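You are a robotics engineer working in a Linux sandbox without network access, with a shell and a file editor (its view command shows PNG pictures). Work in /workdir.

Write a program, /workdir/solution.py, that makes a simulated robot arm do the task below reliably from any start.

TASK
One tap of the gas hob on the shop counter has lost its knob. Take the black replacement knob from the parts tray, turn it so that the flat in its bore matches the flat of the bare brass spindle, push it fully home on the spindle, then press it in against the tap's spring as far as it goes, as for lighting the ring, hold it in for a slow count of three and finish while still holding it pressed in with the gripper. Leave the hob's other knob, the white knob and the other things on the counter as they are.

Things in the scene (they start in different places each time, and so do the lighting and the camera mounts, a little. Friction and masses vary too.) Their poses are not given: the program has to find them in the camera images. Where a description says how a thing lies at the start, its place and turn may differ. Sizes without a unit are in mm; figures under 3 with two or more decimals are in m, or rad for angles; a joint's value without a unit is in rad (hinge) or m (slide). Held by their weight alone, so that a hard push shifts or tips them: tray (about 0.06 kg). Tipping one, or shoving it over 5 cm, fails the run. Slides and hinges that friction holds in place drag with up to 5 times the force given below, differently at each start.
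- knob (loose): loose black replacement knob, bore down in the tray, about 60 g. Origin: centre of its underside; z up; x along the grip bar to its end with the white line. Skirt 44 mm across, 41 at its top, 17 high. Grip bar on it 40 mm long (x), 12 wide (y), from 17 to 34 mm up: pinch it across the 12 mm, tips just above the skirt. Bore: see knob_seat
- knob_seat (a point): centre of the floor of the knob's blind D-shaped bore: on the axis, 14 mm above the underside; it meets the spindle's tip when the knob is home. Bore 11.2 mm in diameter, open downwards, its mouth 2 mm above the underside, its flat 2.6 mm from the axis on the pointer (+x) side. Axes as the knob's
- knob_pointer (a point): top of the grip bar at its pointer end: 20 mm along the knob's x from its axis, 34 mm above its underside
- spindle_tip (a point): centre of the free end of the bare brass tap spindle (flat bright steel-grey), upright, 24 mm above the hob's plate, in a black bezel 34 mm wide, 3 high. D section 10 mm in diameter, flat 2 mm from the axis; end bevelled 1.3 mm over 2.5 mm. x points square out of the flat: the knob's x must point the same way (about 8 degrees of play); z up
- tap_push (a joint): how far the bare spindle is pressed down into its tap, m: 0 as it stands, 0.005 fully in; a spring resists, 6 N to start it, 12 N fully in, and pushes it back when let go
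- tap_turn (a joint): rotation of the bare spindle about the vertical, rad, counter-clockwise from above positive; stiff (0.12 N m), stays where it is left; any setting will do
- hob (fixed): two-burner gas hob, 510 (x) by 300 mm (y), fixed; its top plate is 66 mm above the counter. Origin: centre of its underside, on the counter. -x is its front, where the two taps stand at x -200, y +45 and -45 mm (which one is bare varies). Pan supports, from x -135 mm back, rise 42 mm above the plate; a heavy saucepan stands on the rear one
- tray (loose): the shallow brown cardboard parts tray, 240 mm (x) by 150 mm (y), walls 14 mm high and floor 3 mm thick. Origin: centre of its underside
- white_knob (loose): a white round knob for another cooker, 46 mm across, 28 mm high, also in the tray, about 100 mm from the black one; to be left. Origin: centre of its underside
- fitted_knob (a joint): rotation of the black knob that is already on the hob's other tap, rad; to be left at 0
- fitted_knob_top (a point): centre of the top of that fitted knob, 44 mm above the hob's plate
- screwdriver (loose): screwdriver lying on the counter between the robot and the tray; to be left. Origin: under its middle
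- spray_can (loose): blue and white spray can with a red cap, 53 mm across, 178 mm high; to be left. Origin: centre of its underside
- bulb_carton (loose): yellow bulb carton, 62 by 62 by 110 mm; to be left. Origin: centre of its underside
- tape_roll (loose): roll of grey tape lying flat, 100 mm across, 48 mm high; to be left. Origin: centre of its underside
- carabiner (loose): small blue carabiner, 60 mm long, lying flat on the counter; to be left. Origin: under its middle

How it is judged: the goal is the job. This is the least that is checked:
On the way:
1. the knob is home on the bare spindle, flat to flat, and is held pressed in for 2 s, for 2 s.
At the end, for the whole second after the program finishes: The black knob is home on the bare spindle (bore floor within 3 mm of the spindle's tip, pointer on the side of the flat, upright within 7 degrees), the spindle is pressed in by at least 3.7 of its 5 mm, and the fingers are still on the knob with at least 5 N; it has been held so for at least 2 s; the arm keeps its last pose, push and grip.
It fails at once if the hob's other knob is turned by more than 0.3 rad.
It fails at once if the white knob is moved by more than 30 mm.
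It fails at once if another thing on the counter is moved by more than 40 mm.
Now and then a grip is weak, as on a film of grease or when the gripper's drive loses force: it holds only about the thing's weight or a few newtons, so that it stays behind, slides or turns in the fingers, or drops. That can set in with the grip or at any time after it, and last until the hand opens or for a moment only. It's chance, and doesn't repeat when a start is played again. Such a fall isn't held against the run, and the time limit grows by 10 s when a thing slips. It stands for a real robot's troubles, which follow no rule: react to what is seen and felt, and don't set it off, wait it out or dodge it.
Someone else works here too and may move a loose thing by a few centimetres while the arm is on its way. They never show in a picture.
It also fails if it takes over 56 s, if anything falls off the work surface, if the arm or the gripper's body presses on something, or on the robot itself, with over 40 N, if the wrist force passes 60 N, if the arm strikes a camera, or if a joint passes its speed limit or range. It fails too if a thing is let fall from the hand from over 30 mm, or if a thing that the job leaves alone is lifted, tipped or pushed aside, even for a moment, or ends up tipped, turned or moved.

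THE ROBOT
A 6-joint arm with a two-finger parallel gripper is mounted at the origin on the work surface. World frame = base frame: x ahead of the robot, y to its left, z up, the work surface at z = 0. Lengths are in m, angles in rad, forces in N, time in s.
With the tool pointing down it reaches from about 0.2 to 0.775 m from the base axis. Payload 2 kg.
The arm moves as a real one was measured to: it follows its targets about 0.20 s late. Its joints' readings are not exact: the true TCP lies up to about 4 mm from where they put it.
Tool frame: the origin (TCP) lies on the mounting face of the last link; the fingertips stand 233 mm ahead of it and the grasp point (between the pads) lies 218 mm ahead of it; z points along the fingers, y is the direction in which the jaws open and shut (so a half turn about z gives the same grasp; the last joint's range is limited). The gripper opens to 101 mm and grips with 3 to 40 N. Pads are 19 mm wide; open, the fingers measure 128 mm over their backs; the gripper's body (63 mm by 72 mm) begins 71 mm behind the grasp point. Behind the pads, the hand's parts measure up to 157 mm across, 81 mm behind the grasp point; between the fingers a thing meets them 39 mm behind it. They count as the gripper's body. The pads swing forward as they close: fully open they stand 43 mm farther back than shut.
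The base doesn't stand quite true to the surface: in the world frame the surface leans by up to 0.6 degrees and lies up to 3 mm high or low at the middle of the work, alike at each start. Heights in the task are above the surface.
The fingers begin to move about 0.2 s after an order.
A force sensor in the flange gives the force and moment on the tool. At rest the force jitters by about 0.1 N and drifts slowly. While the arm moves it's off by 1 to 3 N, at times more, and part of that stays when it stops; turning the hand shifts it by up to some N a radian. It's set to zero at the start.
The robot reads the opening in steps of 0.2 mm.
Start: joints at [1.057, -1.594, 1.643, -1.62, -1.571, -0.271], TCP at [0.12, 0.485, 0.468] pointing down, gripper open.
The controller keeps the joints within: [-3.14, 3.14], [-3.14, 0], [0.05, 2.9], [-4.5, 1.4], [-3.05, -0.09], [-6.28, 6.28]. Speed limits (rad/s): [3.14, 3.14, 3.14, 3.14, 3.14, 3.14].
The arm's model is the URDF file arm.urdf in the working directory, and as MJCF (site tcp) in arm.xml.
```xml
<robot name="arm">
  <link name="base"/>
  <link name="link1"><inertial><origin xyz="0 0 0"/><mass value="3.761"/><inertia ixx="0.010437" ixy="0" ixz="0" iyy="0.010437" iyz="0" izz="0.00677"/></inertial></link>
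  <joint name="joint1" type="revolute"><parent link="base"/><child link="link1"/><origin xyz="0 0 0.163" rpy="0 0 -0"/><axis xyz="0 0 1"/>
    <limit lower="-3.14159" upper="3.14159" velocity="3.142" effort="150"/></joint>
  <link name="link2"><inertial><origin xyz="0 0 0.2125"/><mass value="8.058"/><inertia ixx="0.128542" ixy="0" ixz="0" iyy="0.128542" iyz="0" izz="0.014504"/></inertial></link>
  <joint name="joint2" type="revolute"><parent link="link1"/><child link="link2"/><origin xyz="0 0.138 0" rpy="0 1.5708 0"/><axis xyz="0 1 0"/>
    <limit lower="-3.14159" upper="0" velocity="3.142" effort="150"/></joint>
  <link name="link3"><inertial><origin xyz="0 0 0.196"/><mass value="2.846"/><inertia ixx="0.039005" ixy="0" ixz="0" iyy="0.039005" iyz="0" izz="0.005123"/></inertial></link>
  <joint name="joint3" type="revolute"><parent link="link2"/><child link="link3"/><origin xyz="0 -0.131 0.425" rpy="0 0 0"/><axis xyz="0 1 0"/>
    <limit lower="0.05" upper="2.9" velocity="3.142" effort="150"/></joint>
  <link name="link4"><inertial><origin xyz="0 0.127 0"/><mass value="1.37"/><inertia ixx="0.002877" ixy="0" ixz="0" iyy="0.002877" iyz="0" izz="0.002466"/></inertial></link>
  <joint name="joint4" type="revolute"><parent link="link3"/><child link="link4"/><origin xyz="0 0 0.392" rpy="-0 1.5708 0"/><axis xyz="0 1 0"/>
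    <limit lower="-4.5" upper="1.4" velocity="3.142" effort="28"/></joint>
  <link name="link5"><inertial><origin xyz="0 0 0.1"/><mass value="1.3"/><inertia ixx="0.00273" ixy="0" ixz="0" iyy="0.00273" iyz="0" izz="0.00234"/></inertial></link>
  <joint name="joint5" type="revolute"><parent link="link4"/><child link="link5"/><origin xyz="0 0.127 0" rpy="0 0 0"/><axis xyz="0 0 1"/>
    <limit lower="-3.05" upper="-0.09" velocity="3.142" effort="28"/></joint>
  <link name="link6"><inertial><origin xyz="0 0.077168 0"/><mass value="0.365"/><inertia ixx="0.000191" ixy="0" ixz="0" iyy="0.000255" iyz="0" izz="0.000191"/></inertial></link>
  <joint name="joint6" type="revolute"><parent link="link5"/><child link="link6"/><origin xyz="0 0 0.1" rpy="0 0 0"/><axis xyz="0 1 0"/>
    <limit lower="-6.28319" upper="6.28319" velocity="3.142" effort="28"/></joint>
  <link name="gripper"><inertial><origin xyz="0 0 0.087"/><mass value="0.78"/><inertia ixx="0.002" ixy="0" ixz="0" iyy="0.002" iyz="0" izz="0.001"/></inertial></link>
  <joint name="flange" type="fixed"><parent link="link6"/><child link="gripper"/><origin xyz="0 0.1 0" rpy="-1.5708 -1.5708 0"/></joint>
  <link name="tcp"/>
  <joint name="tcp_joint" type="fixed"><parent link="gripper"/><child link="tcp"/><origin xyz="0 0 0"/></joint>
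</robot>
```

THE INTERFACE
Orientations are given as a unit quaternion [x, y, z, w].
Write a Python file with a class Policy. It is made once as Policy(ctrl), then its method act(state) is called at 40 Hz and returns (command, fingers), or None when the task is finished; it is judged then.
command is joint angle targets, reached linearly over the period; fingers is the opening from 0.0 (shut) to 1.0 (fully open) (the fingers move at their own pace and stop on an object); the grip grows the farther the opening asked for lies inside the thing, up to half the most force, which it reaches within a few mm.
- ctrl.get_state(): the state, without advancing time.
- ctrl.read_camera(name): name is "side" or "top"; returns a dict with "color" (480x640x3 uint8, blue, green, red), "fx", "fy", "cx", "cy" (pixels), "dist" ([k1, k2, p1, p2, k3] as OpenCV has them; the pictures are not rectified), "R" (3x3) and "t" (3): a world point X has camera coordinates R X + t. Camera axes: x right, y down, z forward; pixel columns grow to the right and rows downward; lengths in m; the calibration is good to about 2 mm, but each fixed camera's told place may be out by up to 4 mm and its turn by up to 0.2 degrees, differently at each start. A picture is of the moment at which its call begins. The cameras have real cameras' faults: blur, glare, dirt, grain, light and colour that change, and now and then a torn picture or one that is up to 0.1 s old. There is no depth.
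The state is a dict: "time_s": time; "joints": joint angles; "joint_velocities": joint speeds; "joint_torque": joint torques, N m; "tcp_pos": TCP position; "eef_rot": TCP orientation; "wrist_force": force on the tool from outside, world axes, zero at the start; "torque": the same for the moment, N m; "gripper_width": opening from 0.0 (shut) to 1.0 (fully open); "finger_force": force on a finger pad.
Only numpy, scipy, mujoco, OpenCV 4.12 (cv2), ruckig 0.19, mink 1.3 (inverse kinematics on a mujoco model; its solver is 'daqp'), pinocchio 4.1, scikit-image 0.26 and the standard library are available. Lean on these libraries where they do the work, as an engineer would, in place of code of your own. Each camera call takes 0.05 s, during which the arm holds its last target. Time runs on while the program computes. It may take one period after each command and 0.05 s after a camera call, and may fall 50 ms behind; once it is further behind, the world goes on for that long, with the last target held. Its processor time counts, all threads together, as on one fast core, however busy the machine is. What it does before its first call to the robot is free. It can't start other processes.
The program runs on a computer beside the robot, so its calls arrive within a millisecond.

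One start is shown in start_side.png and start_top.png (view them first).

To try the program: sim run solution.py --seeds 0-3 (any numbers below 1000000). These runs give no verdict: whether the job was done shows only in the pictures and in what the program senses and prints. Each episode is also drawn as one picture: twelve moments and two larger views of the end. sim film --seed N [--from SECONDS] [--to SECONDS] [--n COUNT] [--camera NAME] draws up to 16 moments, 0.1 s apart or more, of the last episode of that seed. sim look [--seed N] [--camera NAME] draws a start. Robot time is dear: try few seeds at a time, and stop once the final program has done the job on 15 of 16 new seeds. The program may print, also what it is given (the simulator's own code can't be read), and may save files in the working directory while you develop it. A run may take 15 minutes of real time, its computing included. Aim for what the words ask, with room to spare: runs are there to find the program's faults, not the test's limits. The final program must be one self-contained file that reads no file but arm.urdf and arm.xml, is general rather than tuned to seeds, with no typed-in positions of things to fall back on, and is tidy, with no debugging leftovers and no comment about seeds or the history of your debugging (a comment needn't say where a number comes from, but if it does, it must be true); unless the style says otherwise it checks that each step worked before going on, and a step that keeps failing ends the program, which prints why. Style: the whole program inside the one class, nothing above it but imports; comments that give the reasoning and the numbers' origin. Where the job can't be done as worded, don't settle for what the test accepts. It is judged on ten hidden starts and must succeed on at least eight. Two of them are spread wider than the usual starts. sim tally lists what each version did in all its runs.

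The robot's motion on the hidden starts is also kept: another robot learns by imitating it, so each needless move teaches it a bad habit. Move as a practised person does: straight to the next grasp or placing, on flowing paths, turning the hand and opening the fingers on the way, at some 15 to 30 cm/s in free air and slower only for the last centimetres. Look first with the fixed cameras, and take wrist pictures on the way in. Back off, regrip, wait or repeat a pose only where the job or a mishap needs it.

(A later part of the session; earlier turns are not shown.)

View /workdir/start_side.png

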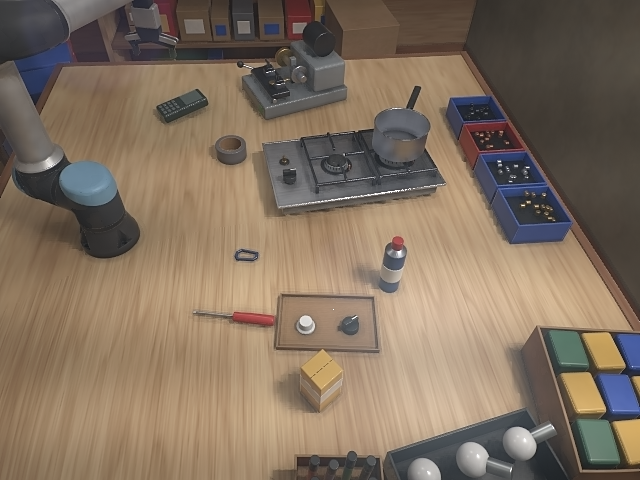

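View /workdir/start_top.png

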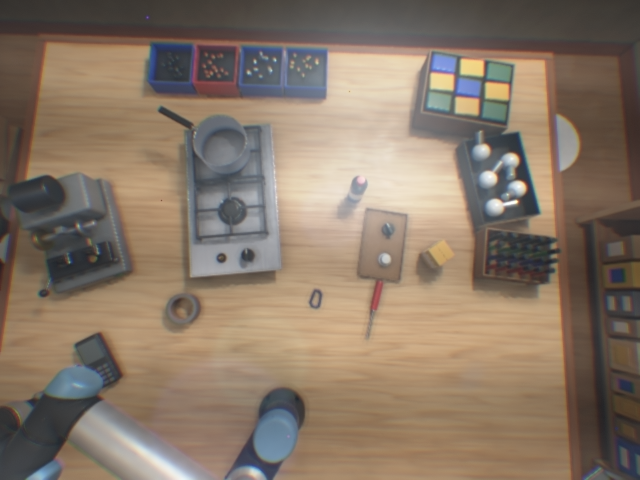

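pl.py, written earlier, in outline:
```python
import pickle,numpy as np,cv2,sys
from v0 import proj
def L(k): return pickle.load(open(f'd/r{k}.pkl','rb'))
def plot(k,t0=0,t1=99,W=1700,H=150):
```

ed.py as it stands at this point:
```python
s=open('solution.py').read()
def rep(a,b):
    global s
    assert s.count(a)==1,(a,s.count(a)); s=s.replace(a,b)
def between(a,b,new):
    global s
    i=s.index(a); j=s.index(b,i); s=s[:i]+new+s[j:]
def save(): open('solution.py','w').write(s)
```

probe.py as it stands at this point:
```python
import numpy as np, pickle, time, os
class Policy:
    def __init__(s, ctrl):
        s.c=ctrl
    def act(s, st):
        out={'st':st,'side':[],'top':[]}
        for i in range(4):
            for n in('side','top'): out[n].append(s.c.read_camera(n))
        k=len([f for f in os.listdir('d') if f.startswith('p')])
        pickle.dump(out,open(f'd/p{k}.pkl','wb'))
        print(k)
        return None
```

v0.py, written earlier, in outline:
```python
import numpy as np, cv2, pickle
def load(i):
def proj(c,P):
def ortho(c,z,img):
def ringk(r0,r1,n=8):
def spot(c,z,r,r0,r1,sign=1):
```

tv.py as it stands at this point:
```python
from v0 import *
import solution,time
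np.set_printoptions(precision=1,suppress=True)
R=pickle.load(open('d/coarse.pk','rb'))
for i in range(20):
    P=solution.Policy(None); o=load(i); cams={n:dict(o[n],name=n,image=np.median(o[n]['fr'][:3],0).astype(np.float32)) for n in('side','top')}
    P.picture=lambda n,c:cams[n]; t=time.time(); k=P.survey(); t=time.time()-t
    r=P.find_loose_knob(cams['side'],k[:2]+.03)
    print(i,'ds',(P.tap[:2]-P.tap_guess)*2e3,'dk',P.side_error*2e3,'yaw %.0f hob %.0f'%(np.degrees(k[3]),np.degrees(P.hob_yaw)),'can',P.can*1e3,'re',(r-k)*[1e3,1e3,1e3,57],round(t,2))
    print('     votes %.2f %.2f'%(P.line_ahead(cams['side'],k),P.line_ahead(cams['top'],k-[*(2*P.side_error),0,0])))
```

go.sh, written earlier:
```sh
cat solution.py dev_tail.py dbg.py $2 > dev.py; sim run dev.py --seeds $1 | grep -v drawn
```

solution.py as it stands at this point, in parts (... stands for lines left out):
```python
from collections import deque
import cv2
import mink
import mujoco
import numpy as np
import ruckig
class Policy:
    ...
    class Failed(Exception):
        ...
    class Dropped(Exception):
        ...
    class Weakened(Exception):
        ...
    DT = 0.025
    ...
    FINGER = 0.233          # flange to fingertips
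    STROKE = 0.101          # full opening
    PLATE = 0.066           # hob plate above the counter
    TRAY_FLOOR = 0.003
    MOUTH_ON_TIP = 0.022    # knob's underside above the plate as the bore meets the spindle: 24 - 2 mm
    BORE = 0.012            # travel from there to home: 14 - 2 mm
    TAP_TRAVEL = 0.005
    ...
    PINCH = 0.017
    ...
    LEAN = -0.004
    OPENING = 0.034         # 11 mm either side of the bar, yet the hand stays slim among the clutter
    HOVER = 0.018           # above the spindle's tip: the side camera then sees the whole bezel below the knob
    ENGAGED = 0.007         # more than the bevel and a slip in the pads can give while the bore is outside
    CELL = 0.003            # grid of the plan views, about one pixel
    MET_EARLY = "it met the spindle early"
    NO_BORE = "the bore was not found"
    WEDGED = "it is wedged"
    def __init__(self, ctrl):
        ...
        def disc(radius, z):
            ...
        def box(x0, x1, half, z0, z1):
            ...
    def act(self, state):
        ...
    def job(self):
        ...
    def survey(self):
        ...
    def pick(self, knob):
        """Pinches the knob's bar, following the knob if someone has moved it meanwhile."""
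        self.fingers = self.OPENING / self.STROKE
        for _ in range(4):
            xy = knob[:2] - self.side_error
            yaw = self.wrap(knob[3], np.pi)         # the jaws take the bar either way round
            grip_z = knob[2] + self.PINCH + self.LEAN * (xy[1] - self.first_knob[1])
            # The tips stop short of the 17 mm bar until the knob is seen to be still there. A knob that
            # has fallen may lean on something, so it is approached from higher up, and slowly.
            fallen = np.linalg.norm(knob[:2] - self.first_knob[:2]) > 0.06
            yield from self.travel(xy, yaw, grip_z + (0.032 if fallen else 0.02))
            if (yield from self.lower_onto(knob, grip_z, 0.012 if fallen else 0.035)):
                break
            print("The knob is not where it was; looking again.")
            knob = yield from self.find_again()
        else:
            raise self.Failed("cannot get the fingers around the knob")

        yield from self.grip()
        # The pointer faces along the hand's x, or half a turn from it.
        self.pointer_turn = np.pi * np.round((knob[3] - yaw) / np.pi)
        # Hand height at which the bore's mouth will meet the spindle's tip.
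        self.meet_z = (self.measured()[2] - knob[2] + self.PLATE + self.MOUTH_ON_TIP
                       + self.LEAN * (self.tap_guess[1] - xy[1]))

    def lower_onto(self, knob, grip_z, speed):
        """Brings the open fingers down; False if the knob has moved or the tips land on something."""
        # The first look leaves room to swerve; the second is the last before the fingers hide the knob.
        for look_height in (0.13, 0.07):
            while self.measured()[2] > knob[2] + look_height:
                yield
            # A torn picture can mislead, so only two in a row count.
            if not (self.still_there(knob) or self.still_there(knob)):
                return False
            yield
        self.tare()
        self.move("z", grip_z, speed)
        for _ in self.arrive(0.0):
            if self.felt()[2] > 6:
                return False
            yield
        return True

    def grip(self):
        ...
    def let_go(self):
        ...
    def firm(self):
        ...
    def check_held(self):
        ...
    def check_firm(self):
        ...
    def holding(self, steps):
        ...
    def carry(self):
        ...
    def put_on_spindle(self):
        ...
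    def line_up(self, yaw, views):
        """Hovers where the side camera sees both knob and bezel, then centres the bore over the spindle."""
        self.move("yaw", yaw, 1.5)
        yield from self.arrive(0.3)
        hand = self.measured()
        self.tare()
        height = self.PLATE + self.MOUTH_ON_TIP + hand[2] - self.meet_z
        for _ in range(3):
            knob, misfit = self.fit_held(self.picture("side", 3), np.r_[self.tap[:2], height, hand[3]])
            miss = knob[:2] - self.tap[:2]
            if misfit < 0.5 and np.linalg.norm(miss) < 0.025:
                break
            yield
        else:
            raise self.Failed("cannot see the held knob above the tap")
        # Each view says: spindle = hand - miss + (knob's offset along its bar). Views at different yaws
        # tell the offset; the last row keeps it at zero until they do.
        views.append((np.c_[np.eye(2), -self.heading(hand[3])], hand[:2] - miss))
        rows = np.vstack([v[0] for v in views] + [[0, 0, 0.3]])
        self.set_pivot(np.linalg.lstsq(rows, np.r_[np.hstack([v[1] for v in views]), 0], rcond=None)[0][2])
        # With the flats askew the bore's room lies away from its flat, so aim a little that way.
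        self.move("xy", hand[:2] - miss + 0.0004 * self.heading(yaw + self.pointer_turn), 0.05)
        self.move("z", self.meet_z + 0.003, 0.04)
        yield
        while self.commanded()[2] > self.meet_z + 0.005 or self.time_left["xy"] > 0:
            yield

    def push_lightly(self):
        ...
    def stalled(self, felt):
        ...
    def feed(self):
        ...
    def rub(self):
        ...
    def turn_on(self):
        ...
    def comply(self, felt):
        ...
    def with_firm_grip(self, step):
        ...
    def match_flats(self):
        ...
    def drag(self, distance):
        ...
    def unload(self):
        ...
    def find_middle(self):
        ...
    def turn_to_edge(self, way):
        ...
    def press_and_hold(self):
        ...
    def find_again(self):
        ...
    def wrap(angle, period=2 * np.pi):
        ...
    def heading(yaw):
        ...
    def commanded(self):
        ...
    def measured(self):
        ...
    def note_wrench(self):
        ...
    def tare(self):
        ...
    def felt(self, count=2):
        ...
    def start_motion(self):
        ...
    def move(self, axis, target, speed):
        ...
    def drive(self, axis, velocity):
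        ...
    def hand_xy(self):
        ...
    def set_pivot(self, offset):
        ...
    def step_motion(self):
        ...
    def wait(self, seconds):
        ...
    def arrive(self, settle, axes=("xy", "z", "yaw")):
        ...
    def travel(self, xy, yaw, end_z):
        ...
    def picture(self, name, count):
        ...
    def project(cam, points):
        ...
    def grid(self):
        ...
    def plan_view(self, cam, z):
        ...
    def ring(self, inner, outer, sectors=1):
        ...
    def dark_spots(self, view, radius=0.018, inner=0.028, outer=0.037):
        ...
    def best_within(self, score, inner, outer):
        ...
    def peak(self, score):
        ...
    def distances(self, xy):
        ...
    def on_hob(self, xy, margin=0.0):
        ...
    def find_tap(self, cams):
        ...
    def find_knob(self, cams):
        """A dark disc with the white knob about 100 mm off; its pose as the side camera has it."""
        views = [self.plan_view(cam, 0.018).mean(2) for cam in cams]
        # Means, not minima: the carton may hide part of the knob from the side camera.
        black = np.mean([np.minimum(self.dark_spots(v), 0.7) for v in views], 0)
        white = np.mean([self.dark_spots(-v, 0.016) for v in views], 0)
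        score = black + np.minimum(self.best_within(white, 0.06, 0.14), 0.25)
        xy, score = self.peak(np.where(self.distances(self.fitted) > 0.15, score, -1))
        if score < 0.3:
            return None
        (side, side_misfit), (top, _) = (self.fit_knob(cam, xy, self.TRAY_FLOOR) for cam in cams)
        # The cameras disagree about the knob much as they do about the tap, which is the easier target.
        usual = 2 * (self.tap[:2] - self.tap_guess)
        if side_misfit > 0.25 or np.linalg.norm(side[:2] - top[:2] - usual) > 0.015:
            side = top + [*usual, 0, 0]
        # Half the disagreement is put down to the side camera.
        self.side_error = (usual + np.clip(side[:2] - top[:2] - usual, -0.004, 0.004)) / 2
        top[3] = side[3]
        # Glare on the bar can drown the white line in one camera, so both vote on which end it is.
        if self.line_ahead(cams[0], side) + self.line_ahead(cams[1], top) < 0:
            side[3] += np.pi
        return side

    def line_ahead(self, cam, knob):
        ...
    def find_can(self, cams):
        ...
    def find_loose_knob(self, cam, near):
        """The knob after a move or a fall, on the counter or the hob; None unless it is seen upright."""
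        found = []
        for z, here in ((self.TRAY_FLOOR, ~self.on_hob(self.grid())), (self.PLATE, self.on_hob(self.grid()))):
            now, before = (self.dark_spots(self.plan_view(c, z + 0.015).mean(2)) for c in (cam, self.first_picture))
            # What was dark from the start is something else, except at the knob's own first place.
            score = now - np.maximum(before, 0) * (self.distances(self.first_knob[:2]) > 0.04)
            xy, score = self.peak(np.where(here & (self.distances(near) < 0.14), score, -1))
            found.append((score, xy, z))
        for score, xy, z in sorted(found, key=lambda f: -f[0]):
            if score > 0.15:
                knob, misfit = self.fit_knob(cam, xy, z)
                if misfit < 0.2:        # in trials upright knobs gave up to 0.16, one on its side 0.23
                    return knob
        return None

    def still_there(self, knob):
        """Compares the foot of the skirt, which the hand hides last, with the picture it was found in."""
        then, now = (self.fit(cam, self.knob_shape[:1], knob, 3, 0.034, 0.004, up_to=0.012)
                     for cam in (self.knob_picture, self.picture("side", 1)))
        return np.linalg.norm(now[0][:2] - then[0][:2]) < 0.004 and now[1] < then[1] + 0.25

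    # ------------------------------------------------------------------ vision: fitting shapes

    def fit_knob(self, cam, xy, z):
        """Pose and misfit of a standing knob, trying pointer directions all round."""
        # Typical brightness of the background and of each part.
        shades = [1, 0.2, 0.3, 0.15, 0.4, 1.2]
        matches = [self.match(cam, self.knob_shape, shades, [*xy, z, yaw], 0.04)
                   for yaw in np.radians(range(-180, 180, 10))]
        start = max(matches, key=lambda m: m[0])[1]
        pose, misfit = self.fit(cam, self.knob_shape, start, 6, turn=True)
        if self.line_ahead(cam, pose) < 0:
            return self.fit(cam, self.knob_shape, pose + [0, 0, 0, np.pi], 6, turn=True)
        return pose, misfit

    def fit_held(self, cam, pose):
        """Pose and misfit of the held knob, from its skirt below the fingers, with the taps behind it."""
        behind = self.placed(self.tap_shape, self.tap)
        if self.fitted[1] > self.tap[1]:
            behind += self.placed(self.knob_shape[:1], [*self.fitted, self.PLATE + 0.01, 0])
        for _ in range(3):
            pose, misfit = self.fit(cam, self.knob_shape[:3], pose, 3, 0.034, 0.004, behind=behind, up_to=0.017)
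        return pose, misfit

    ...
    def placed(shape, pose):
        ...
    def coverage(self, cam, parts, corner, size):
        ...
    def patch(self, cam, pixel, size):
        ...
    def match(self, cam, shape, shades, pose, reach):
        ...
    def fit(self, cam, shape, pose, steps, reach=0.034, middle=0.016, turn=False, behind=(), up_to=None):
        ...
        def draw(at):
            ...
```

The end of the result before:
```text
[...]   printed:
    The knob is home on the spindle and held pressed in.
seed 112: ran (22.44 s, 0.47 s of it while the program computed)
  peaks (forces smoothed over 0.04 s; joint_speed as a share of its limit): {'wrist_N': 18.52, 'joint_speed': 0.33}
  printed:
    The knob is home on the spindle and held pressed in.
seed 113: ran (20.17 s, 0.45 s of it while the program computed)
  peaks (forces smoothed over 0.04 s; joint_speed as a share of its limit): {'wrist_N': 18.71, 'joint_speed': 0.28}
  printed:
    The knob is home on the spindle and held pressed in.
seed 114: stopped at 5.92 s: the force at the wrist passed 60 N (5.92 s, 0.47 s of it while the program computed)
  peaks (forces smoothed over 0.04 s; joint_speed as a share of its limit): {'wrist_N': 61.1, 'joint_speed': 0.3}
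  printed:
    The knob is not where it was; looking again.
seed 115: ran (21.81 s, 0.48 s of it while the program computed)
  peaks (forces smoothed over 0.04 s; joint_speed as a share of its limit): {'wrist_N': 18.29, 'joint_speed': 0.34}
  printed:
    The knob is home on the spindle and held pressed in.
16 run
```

```bash
cd /workdir; sim film --seed 114 --from 3.6 --to 5.9 --n 12; cat > f_dump.py <<'E'

P2=Policy
class Policy(P2):
    def find_again(s):
        print('again',s.state['time_s'],s.measured(),s.first_knob,s.side_error); s.dump(); return (yield from super().find_again())
E
sh go.sh 114 f_dump.py; python -c "
from pl import *
import os
k=len([f for f in os.listdir('d') if f.startswith('r')])-1
d=L(k); c=d['pics'][-1]['meas'][:3]*[1,1,.3]
print([(p['name'],p['time'],p['meas'].round(3)) for p in d['pics']])
o=np.hstack([cv2.resize(cv2.getRectSubPix(p['image'],(80,80),tuple(proj(p,c))),None,fx=5,fy=5,interpolation=cv2.INTER_CUBIC) for p in d['pics'][:5]])
cv2.imwrite('z.png',np.vstack([o,plot(k,3,99,o.shape[1],100)]))"
```

View /workdir/z.png

```text
picture: /workdir/pics/part_1_114.png
seed 114: stopped at 5.91 s: the force at the wrist passed 60 N (5.91 s, 0.46 s of it while the program computed)
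  peaks (forces smoothed over 0.04 s; joint_speed as a share of its limit): {'wrist_N': 61.12, 'joint_speed': 0.3}
  printed:
    The knob is not where it was; looking again.
    again 5.7333 [ 0.55075503 -0.33384694  0.03200811 -0.89172002] [ 0.55231489 -0.33192848  0.003       2.24986893] [0.00177078 0.00181961]
    log 65
1 run
[('side', 0.0, array([0.12 , 0.485, 0.236, 1.328])), ('top', 0.0, array([0.12 , 0.485, 0.236, 1.328])), ('side', 4.5083, array([ 0.549, -0.331,  0.132, -0.889])), ('side', 4.9583, array([ 0.551, -0.334,  0.072, -0.892]))]
```

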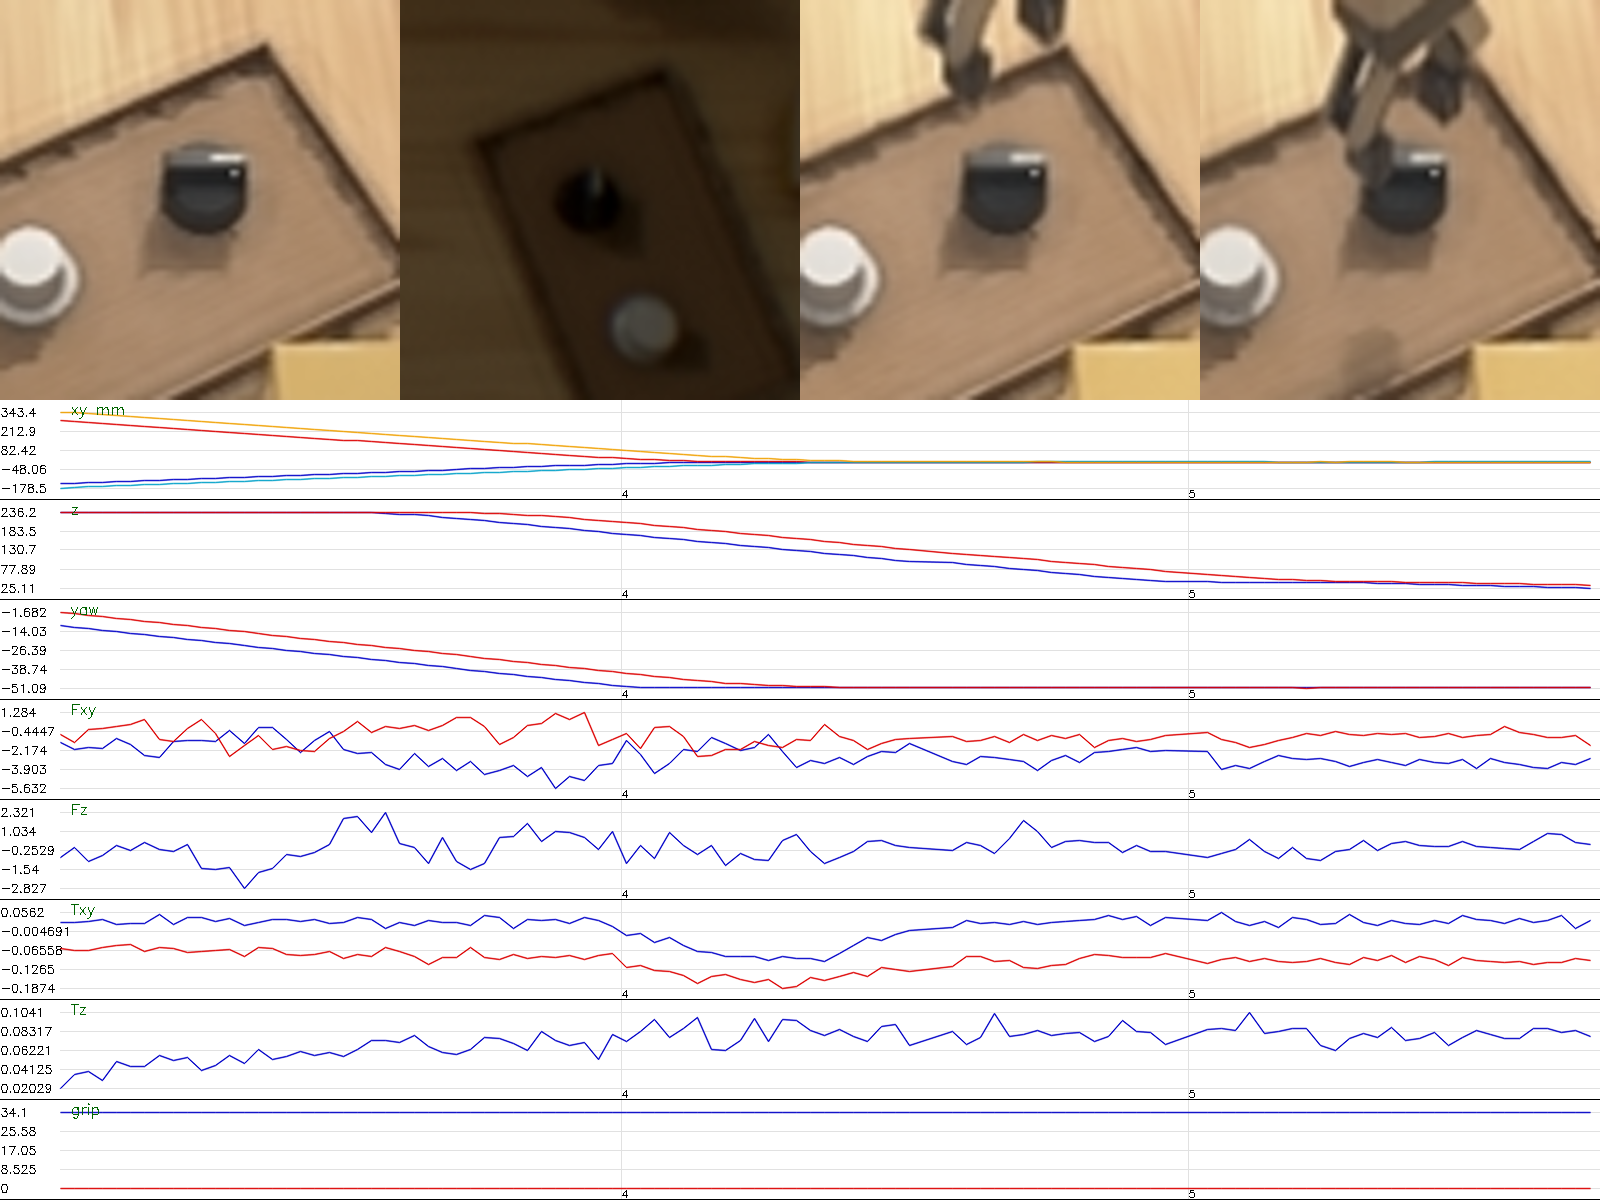

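```bash
cd /workdir; cat > tq.py <<'E'
from pl import *
import solution
np.set_printoptions(precision=3,suppress=True)
P=solution.Policy(None); ps=[dict(p,image=p['image'].astype(np.float32)) for p in L(65)['pics']]
for c in ps[:3]:
  M=[P.match(c,P.knob_shape,[1,.2,.3,.15,.4,1.2],[.552,-.333,.003,a],.04) for a in np.radians(range(-180,180,20))]
  print(c['name'])
  for s,p in M:
    f,m=P.fit(c,P.knob_shape,p,6,turn=True); print('  %4.0f match %.3f -> %4.0f'%(np.degrees(p[3]),s,np.degrees(f[3])),f[:2],'misfit %.3f line %.2f'%(m,P.line_ahead(c,f)))
E
python tq.py
```

```text
side
  -180 match 0.854 -> -187 [ 0.552 -0.333] misfit 0.089 line 0.08
  -160 match 0.835 -> -185 [ 0.552 -0.333] misfit 0.092 line 0.08
  -140 match 0.817 -> -175 [ 0.552 -0.333] misfit 0.106 line -0.48
  -120 match 0.820 -> -118 [ 0.552 -0.332] misfit 0.198 line -0.75
  -100 match 0.836 ->  -95 [ 0.552 -0.332] misfit 0.156 line -0.51
   -80 match 0.843 ->  -80 [ 0.552 -0.332] misfit 0.153 line -0.47
   -60 match 0.849 ->  -41 [ 0.552 -0.333] misfit 0.124 line -0.08
   -40 match 0.850 ->  -17 [ 0.552 -0.333] misfit 0.096 line 0.01
   -20 match 0.853 ->  -14 [ 0.552 -0.333] misfit 0.093 line -0.03
     0 match 0.865 ->   -3 [ 0.554 -0.321] misfit 0.061 line 0.70
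    20 match 0.870 ->   14 [ 0.554 -0.324] misfit 0.108 line 1.39
    40 match 0.858 ->   37 [ 0.552 -0.33 ] misfit 0.168 line 1.01
    60 match 0.855 ->   54 [ 0.552 -0.331] misfit 0.181 line 0.90
    80 match 0.865 ->   81 [ 0.552 -0.331] misfit 0.153 line 0.51
   100 match 0.869 ->   97 [ 0.552 -0.331] misfit 0.142 line 0.50
   120 match 0.874 ->  123 [ 0.552 -0.332] misfit 0.126 line 0.38
   140 match 0.869 ->  144 [ 0.552 -0.332] misfit 0.120 line 0.09
   160 match 0.869 ->  158 [ 0.553 -0.332] misfit 0.093 line -0.03
top
  -180 match 0.871 -> -177 [ 0.549 -0.329] misfit 0.152 line -1.34
  -160 match 0.871 -> -166 [ 0.551 -0.331] misfit 0.114 line -1.60
  -140 match 0.876 -> -141 [ 0.552 -0.333] misfit 0.116 line -1.34
  -120 match 0.885 -> -135 [ 0.552 -0.333] misfit 0.118 line -1.23
  -100 match 0.886 -> -136 [ 0.552 -0.333] misfit 0.117 line -1.26
   -80 match 0.885 -> -136 [ 0.552 -0.332] misfit 0.114 line -1.24
   -60 match 0.885 ->   -4 [ 0.549 -0.328] misfit 0.094 line 1.32
   -40 match 0.885 ->   -2 [ 0.549 -0.329] misfit 0.106 line 1.37
   -20 match 0.891 ->   -3 [ 0.549 -0.328] misfit 0.107 line 1.33
     0 match 0.906 ->   -1 [ 0.549 -0.328] misfit 0.106 line 1.35
    20 match 0.913 ->   -1 [ 0.549 -0.328] misfit 0.111 line 1.35
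    40 match 0.910 ->   12 [ 0.551 -0.332] misfit 0.096 line 1.61
    60 match 0.903 ->   33 [ 0.551 -0.333] misfit 0.109 line 1.44
    80 match 0.892 ->   34 [ 0.551 -0.333] misfit 0.112 line 1.39
   100 match 0.881 ->   47 [ 0.551 -0.334] misfit 0.116 line 1.18
   120 match 0.874 ->   48 [ 0.551 -0.333] misfit 0.110 line 1.15
   140 match 0.872 ->  179 [ 0.549 -0.328] misfit 0.140 line -1.35
   160 match 0.870 ->  179 [ 0.549 -0.329] misfit 0.153 line -1.36
side
  -180 match 0.859 -> -190 [ 0.552 -0.333] misfit 0.096 line 0.01
  -160 match 0.845 -> -185 [ 0.552 -0.333] misfit 0.102 line 0.05
  -140 match 0.822 -> -182 [ 0.552 -0.333] misfit 0.108 line 0.07
  -120 match 0.818 -> -120 [ 0.552 -0.331] misfit 0.193 line -0.80
  -100 match 0.834 ->  -96 [ 0.552 -0.332] misfit 0.154 line -0.60
   -80 match 0.840 ->  -80 [ 0.552 -0.332] misfit 0.149 line -0.57
   -60 match 0.851 ->  -40 [ 0.552 -0.333] misfit 0.131 line -0.17
   -40 match 0.853 ->  -18 [ 0.552 -0.333] misfit 0.105 line 0.03
   -20 match 0.859 ->  -14 [ 0.552 -0.333] misfit 0.096 line 0.01
     0 match 0.865 ->  -10 [ 0.552 -0.333] misfit 0.097 line -0.01
    20 match 0.866 ->   17 [ 0.553 -0.326] misfit 0.123 line 1.27
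    40 match 0.860 ->   35 [ 0.552 -0.33 ] misfit 0.159 line 1.05
    60 match 0.856 ->   49 [ 0.552 -0.331] misfit 0.175 line 0.96
    80 match 0.866 ->   81 [ 0.552 -0.331] misfit 0.147 line 0.62
   100 match 0.870 ->   96 [ 0.552 -0.332] misfit 0.141 line 0.61
   120 match 0.875 ->  120 [ 0.552 -0.332] misfit 0.124 line 0.51
   140 match 0.872 ->  133 [ 0.552 -0.333] misfit 0.119 line 0.35
   160 match 0.870 ->  165 [ 0.552 -0.333] misfit 0.098 line -0.02
```

```bash
cd /workdir; python - <<'E'
from ed import *
between("    def fit_knob(","    def fit_held",'''    def fit_knob(self, cam, xy, z, hints=()):
        """Pose and misfit of a standing knob.

        A lit bar top or a shadow can make a wrong pose match a drawing best, so several starts are
        fitted: the best matches with the bar's top dull and shining, and any hints.
        """
        starts = list(hints)
        for bar_top in (0.35, 1.0):
            shades = [1, 0.2, 0.3, 0.1, bar_top, 1.6]       # background, then the parts
            matches = [self.match(cam, self.knob_shape, shades, [*xy, z, yaw], 0.04)
                       for yaw in np.radians(range(-180, 180, 15))]
            starts += [pose for _, pose in sorted(matches, key=lambda m: -m[0])[:3]]

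        def cost(fitted):
            # A true pose has the white line at its pointer end.
            return fitted[1] + 0.1 * (self.line_ahead(cam, fitted[0]) < 0.15)

        best = min((self.fit(cam, self.knob_shape, start, 3, turn=True) for start in starts), key=cost)[0]
        return min((self.fit(cam, self.knob_shape, best + [0, 0, 0, turn], 4, turn=True) for turn in (0, np.pi)),
                   key=cost)

''')
between("        (side, side_misfit), (top, _)","        if side_misfit > 0.25",'''        # The cameras disagree about the knob much as they do about the tap, which is the easier target.
        usual = 2 * (self.tap[:2] - self.tap_guess)
        top, _ = self.fit_knob(cams[1], xy, self.TRAY_FLOOR)
        side, side_misfit = self.fit_knob(cams[0], xy, self.TRAY_FLOOR, [top + [*usual, 0, 0]])
''')
rep("grip_z + (0.032 if fallen else 0.02))","grip_z + (0.032 if fallen else 0.017))")
rep("""            if (yield from self.lower_onto(knob, grip_z, 0.012 if fallen else 0.035)):""","""            if (yield from self.lower_onto(knob, grip_z, 0.012 if fallen else 0.018)):""")
rep("""        self.tare()
        self.move("z", grip_z, speed)""","""        self.tare()
        # Slowly: should a tip land on the bar, the lagging arm presses on for another 0.2 s.
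        self.move("z", grip_z, speed)""")
save()
E
for s in $(seq 200 229); do sim run probe.py --seeds $s >/dev/null; done; ls d | grep -c '^p'
cat > tv.py <<'E'
from v0 import *
from pl import L
import solution,time
np.set_printoptions(precision=1,suppress=True); T=[]
for i in range(51):
    P=solution.Policy(None)
    if i<50: o=load(i); cams={n:dict(o[n],name=n,image=np.median(o[n]['fr'][:3],0).astype(np.float32)) for n in('side','top')}
    else: cams={p['name']:dict(p,image=p['image'].astype(np.float32)) for p in L(65)['pics'][:2]}
    R=[]; ok=P.fit_knob
    def fk(*a): r=ok(*a); R.append((r[0].copy(),r[1])); return r
    P.fit_knob=fk
    P.picture=lambda n,c:cams[n]; t=time.time(); k=P.survey(); t=time.time()-t
    r=P.find_loose_knob(cams['side'],k[:2]+.03); w=lambda a:np.degrees(P.wrap(a))
    print(i,'yaw %4.0f top%+4.0f'%(w(k[3]),w(R[0][0][3]-k[3])),'dk-ds',((R[1][0]-R[0][0])[:2]-2*(P.tap[:2]-P.tap_guess))*1e3,'mis %.2f'%R[1][1],'re',None if r is None else np.r_[(r-k)[:2]*1e3,w(r[3]-k[3])],round(t,2))
    c=cams['side']; row=[]
    for cen,lines in((k[:3]+[0,0,.016],P.placed([np.array([[-.02,0,.034],[.02,0,.034]])],k)[0]),(P.tap[:3]+[0,0,.01],np.array([P.tap[:3],P.tap[:3]+[0,0,.024]]))):
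        px=np.round(proj(c,cen)); im=cv2.getRectSubPix(c['image'],(31,31),tuple(px)); im=cv2.resize(np.clip(im/np.percentile(im,97)*220,0,255).astype(np.uint8),None,fx=4,fy=4,interpolation=cv2.INTER_CUBIC)
        a,b=((proj(c,lines)-px+15.5)*4).astype(int); cv2.circle(im,tuple(map(int,a)),2,(0,255,0),-1); cv2.circle(im,tuple(map(int,b)),2,(0,0,255),-1); row.append(im)
    cv2.putText(row[0],str(i),(2,12),0,.45,(255,0,0)); T.append(np.hstack(row))
T+=[T[0]*0]*5
cv2.imwrite('z.png',np.vstack([np.hstack(T[i*8:i*8+8]) for i in range(7)]))
E
OMP_NUM_THREADS=1 python tv.py
```

View /workdir/z.png

```text
50
0 yaw  -24 top  +8 dk-ds [0.3 3.6] mis 0.08 re [-0.  -0.  -0.1] 0.66
1 yaw   23 top  +4 dk-ds [-2.3  3.6] mis 0.04 re [0.  0.  0.1] 0.63
2 yaw  -27 top  +6 dk-ds [2.  5.1] mis 0.07 re [-0.  0. -0.] 0.65
3 yaw   22 top +28 dk-ds [-6.2 10.5] mis 0.08 re [ 0.  -0.   0.1] 0.59
4 yaw   63 top  +4 dk-ds [1.1 0.7] mis 0.06 re [ 0.  -0.   0.2] 0.59
5 yaw   -7 top  +9 dk-ds [0.8 2.5] mis 0.06 re [ 0. -0. -0.] 0.59
6 yaw  -49 top  -6 dk-ds [-2.7  2.4] mis 0.05 re [-0. -0. -0.] 0.58
7 yaw   -6 top +10 dk-ds [1.4 2.8] mis 0.05 re [ 0.   0.  -0.1] 0.58
8 yaw  -33 top  +1 dk-ds [-1.6  4.1] mis 0.08 re [ 0.  -0.  -0.4] 0.58
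9 yaw    1 top +10 dk-ds [2.2 3.3] mis 0.06 re [-0.   0.  -0.1] 0.61
10 yaw   45 top  -3 dk-ds [-0.2 -0.3] mis 0.06 re [-0.  -0.   0.2] 0.6
11 yaw   12 top -15 dk-ds [ 0.9 -2. ] mis 0.11 re [ 0.  -0.   0.2] 0.61
12 yaw  -29 top -17 dk-ds [ 2.8 -3.5] mis 0.03 re [-0.  0. -0.] 0.58
13 yaw   14 top  +5 dk-ds [0.1 4.3] mis 0.06 re [-0.   0.  -0.1] 0.62
14 yaw  -15 top  -4 dk-ds [1.8 2. ] mis 0.05 re [-0.  0. -0.] 0.62
15 yaw   15 top  -2 dk-ds [-0.4  3.7] mis 0.03 re [ 0.  -0.   0.1] 0.63
16 yaw  -37 top -11 dk-ds [ 2.3 -1.9] mis 0.03 re [-0.   0.  -0.4] 0.63
17 yaw  -20 top  +7 dk-ds [0.2 3.9] mis 0.06 re [ 0. -0. -0.] 0.64
18 yaw   49 top  -3 dk-ds [ 1.2 -2.7] mis 0.06 re [ 0. -0.  0.] 0.61
19 yaw  -40 top  -9 dk-ds [-0.7 -0.8] mis 0.02 re [ 0. -0.  0.] 0.63
20 yaw  -19 top -16 dk-ds [-1.8 -0.4] mis 0.06 re [-0.  0. -0.] 0.63
21 yaw  -20 top  -2 dk-ds [-1.7  0.3] mis 0.06 re [ 0. -0.  0.] 0.61
22 yaw   -5 top +11 dk-ds [-2.1  4.5] mis 0.07 re [-0.1 -0.1  0.3] 0.59
23 yaw  -16 top -12 dk-ds [-2.9 -2.2] mis 0.05 re [-0.  -0.   0.2] 0.63
24 yaw  -11 top  +9 dk-ds [0.  1.8] mis 0.05 re [-0. -0. -0.] 0.61
25 yaw    3 top  -3 dk-ds [1.3 2.1] mis 0.05 re [-0.   0.   0.1] 0.6
26 yaw   37 top  -5 dk-ds [-1.7 -0.4] mis 0.08 re [0. 0. 0.] 0.61
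27 yaw  -70 top +36 dk-ds [3.2 6.3] mis 0.13 re [-0.   0.   0.2] 0.62
28 yaw   45 top +12 dk-ds [-1.6  0.7] mis 0.06 re [-0. -0.  0.] 0.59
29 yaw    8 top  -3 dk-ds [ 0.6 -0.5] mis 0.04 re [0. 0. 0.] 0.58
30 yaw  -10 top  -0 dk-ds [ 2.6 -0.4] mis 0.05 re [ 0.   0.  -0.1] 0.6
31 yaw   25 top -13 dk-ds [-1.2 -2.9] mis 0.05 re [ 0.  -0.  -0.1] 0.6
32 yaw  -23 top  +7 dk-ds [1.2 7.5] mis 0.07 re [-0.  -0.   0.2] 0.58
33 yaw   -9 top  -1 dk-ds [-0.2  2.3] mis 0.06 re [ 0. -0. -0.] 0.61
34 yaw  -21 top -33 dk-ds [ 0.1 -5.1] mis 0.03 re [-0.  0. -0.] 0.6
35 yaw  -31 top +11 dk-ds [3.6 0.1] mis 0.05 re [ 0.1 -0.   0.2] 0.58
36 yaw   -6 top  +3 dk-ds [0.2 9.6] mis 0.05 re [ 0.1 -0.  -0.4] 0.59
37 yaw  -35 top  -8 dk-ds [-1.4 -0.4] mis 0.05 re [-0. -0. -0.] 0.61
38 yaw   35 top  +0 dk-ds [-1.  -9.5] mis 0.28 re None 0.59
39 yaw    6 top  -5 dk-ds [-2.1  0.3] mis 0.02 re [-0. -0.  0.] 0.6
40 yaw   -8 top -33 dk-ds [-2.  -3.7] mis 0.03 re [-0.  -0.   0.1] 0.62
41 yaw    2 top  +9 dk-ds [-1.   6.3] mis 0.06 re [ 0.   0.  -0.1] 0.6
42 yaw   10 top  +1 dk-ds [-1.7  5.7] mis 0.05 re [ 0.   0.  -0.1] 0.63
43 yaw  -51 top +15 dk-ds [1.8 6. ] mis 0.14 re [ 0.1 -0.1 -0.2] 0.64
44 yaw    4 top  -0 dk-ds [ 0.5 -1.8] mis 0.04 re [ 0. -0. -0.] 0.62
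45 yaw   -0 top  +7 dk-ds [3.  7.5] mis 0.05 re [0. 0. 0.] 0.62
46 yaw  -22 top  -6 dk-ds [ 1.1 -4.9] mis 0.07 re [ 0.  0. -0.] 0.61
47 yaw  -12 top  +4 dk-ds [1.8 5.6] mis 0.07 re [-0.   0.  -0.1] 0.65
48 yaw   18 top  -6 dk-ds [1.  2.6] mis 0.05 re [-0. -0. -0.] 0.67
49 yaw   15 top  +3 dk-ds [-1.   5.2] mis 0.06 re [ 0.  -0.   0.1] 0.68
50 yaw   -4 top  +2 dk-ds [-0.1 -0.1] mis 0.06 re [-0.   0.  -0.2] 0.68
```

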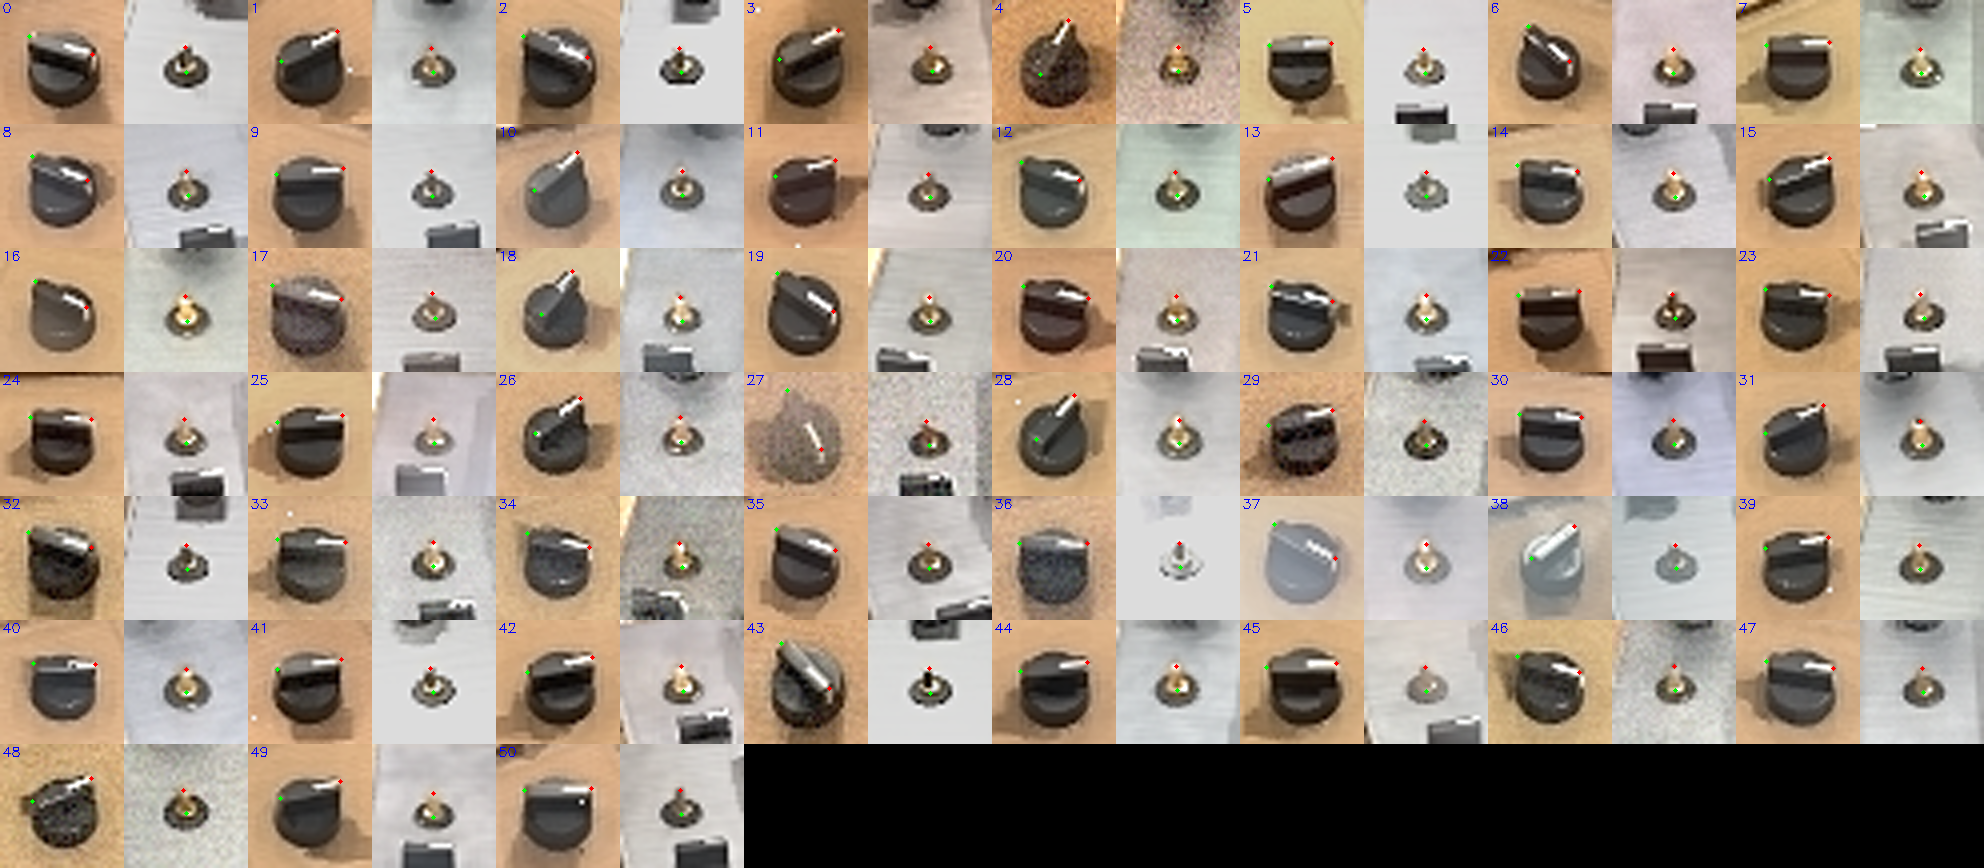

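```bash
cd /workdir; python - <<'E'
from ed import *
rep("""                if misfit < 0.2:        # in trials upright knobs gave up to 0.16, one on its side 0.23
""","""                # In trials a knob on its side gave 0.23, upright ones less unless glare was on them.
                if misfit < max(0.2, 1.3 * self.upright_misfit):
""")
rep("""        if side_misfit > 0.25 or""","""        self.upright_misfit = side_misfit
        if side_misfit > 0.25 or""")
save()
E
for s in 114 218 207 216; do sh go.sh $s; done
```

```text
seed 114: ran (21.98 s, 0.63 s of it while the program computed)
  peaks (forces smoothed over 0.04 s; joint_speed as a share of its limit): {'wrist_N': 17.79, 'joint_speed': 0.29}
  printed:
    held t 10.6 [ 3.2 -3.4] 0.02
    match t 12.3-16.2 d 1.5 slide 0.3 None
    END depth 16.9 F 17.2 grip 20 yaw-hob -31 moved [0.8 1.3]
    The knob is home on the spindle and held pressed in.
    log 66
1 run
seed 218: ran (22.63 s, 0.61 s of it while the program computed)
  peaks (forces smoothed over 0.04 s; joint_speed as a share of its limit): {'wrist_N': 17.83, 'joint_speed': 0.3}
  printed:
    held t 9.4 [ 5.1 -0.4] 0.08
    match t 11.1-16.7 d 4.4 slide 0.2 None
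    END depth 17.3 F 17.3 grip 20 yaw-hob 22 moved [ 0.9 -0.8]
    The knob is home on the spindle and held pressed in.
    log 67
1 run
seed 207: ran (26.72 s, 0.62 s of it while the program computed)
  peaks (forces smoothed over 0.04 s; joint_speed as a share of its limit): {'wrist_N': 17.96, 'joint_speed': 0.33}
  printed:
    held t 11.2 [-2.8 -9.1] 0.08
    The knob did not go on properly (it met the spindle early); lining up again.
    held t 13.0 [0.5 7.1] 0.07
    match t 14.7-20.8 d -0.3 slide 0.6 None
    END depth 17.0 F 17.8 grip 28 yaw-hob 29 moved [ 0.5 -0.2]
    The knob is home on the spindle and held pressed in.
    log 68
1 run
seed 216: ran (23.7 s, 0.62 s of it while the program computed)
  peaks (forces smoothed over 0.04 s; joint_speed as a share of its limit): {'wrist_N': 18.03, 'joint_speed': 0.31}
  printed:
    held t 10.2 [ 2.2 -2.8] 0.03
    rub t 11.7-14.1 entry 0.9-3.9 True
    turn t 14.1-14.4 entry 3.9 True
    match t 14.4-17.8 d 0.4 slide 0.0 None
    END depth 17.5 F 17.6 grip 20 yaw-hob 4 moved [0.8 4.6]
    The knob is home on the spindle and held pressed in.
    log 69
1 run
```

```bash
cd /workdir; python -c "
from pl import *
c=np.hstack([cv2.resize(x,(400,400)) for x in crops(68,24,8,2)][:4])
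cv2.imwrite('z.png',np.vstack([c,plot(68,5,99,1600,110)]))"; sim run solution.py --seeds 300-315 > final.txt; grep -v -e drawn -e printed final.txt | sed 's/(forces smoothed.*limit)//' | cut -c1-110; ls -t pics | head -3
```

View /workdir/z.png

```text
seed 300: ran (20.43 s, 0.63 s of it while the program computed)
  peaks : {'wrist_N': 19.14, 'joint_speed': 0.41}
    The knob is home on the spindle and held pressed in.
seed 301: ran (24.16 s, 0.66 s of it while the program computed)
  peaks : {'wrist_N': 18.88, 'joint_speed': 0.28}
    The knob is home on the spindle and held pressed in.
seed 302: ran (23.24 s, 0.64 s of it while the program computed)
  peaks : {'wrist_N': 17.63, 'joint_speed': 0.31}
    The knob did not go on properly (it met the spindle early); lining up again.
    The knob is home on the spindle and held pressed in.
seed 303: ran (23.02 s, 0.64 s of it while the program computed)
  peaks : {'wrist_N': 18.78, 'joint_speed': 0.34}
    The knob is home on the spindle and held pressed in.
seed 304: ran (21.09 s, 0.59 s of it while the program computed)
  peaks : {'wrist_N': 19.63, 'joint_speed': 0.31}
    The knob is home on the spindle and held pressed in.
seed 305: ran (21.53 s, 0.56 s of it while the program computed)
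  peaks : {'wrist_N': 18.85, 'joint_speed': 0.34}
    The knob is home on the spindle and held pressed in.
seed 306: ran (22.41 s, 0.61 s of it while the program computed)
  peaks : {'wrist_N': 18.82, 'joint_speed': 0.28}
    The knob is home on the spindle and held pressed in.
seed 307: ran (22.43 s, 0.63 s of it while the program computed)
  peaks : {'wrist_N': 18.71, 'joint_speed': 0.29}
    The knob is home on the spindle and held pressed in.
seed 308: ran (20.95 s, 0.62 s of it while the program computed)
  peaks : {'wrist_N': 19.4, 'joint_speed': 0.38}
    The knob is home on the spindle and held pressed in.
seed 309: ran (20.43 s, 0.61 s of it while the program computed)
  peaks : {'wrist_N': 19.0, 'joint_speed': 0.36}
    The knob is home on the spindle and held pressed in.
seed 310: ran (20.27 s, 0.6 s of it while the program computed)
  peaks : {'wrist_N': 18.49, 'joint_speed': 0.32}
    The knob is home on the spindle and held pressed in.
seed 311: ran (21.63 s, 0.63 s of it while the program computed)
  peaks : {'wrist_N': 18.22, 'joint_speed': 0.3}
    The knob is home on the spindle and held pressed in.
seed 312: ran (20.43 s, 0.66 s of it while the program computed)
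  peaks : {'wrist_N': 18.86, 'joint_speed': 0.32}
    The knob is home on the spindle and held pressed in.
seed 313: ran (20.3 s, 0.62 s of it while the program computed)
  peaks : {'wrist_N': 19.78, 'joint_speed': 0.36}
    The knob is home on the spindle and held pressed in.
seed 314: ran (44.92 s, 0.59 s of it while the program computed)
  peaks : {'wrist_N': 17.77, 'joint_speed': 0.48}
    The knob is still askew; turning it further.
    The knob did not go on properly (it is wedged); lining up again.
    The knob is still askew; turning it further.
    The knob is home on the spindle and held pressed in.
seed 315: ran (22.01 s, 0.63 s of it while the program computed)
  peaks : {'wrist_N': 19.36, 'joint_speed': 0.36}
    The knob is home on the spindle and held pressed in.
16 run
film_153_315.png
film_153_314.png
film_153_313.png
```

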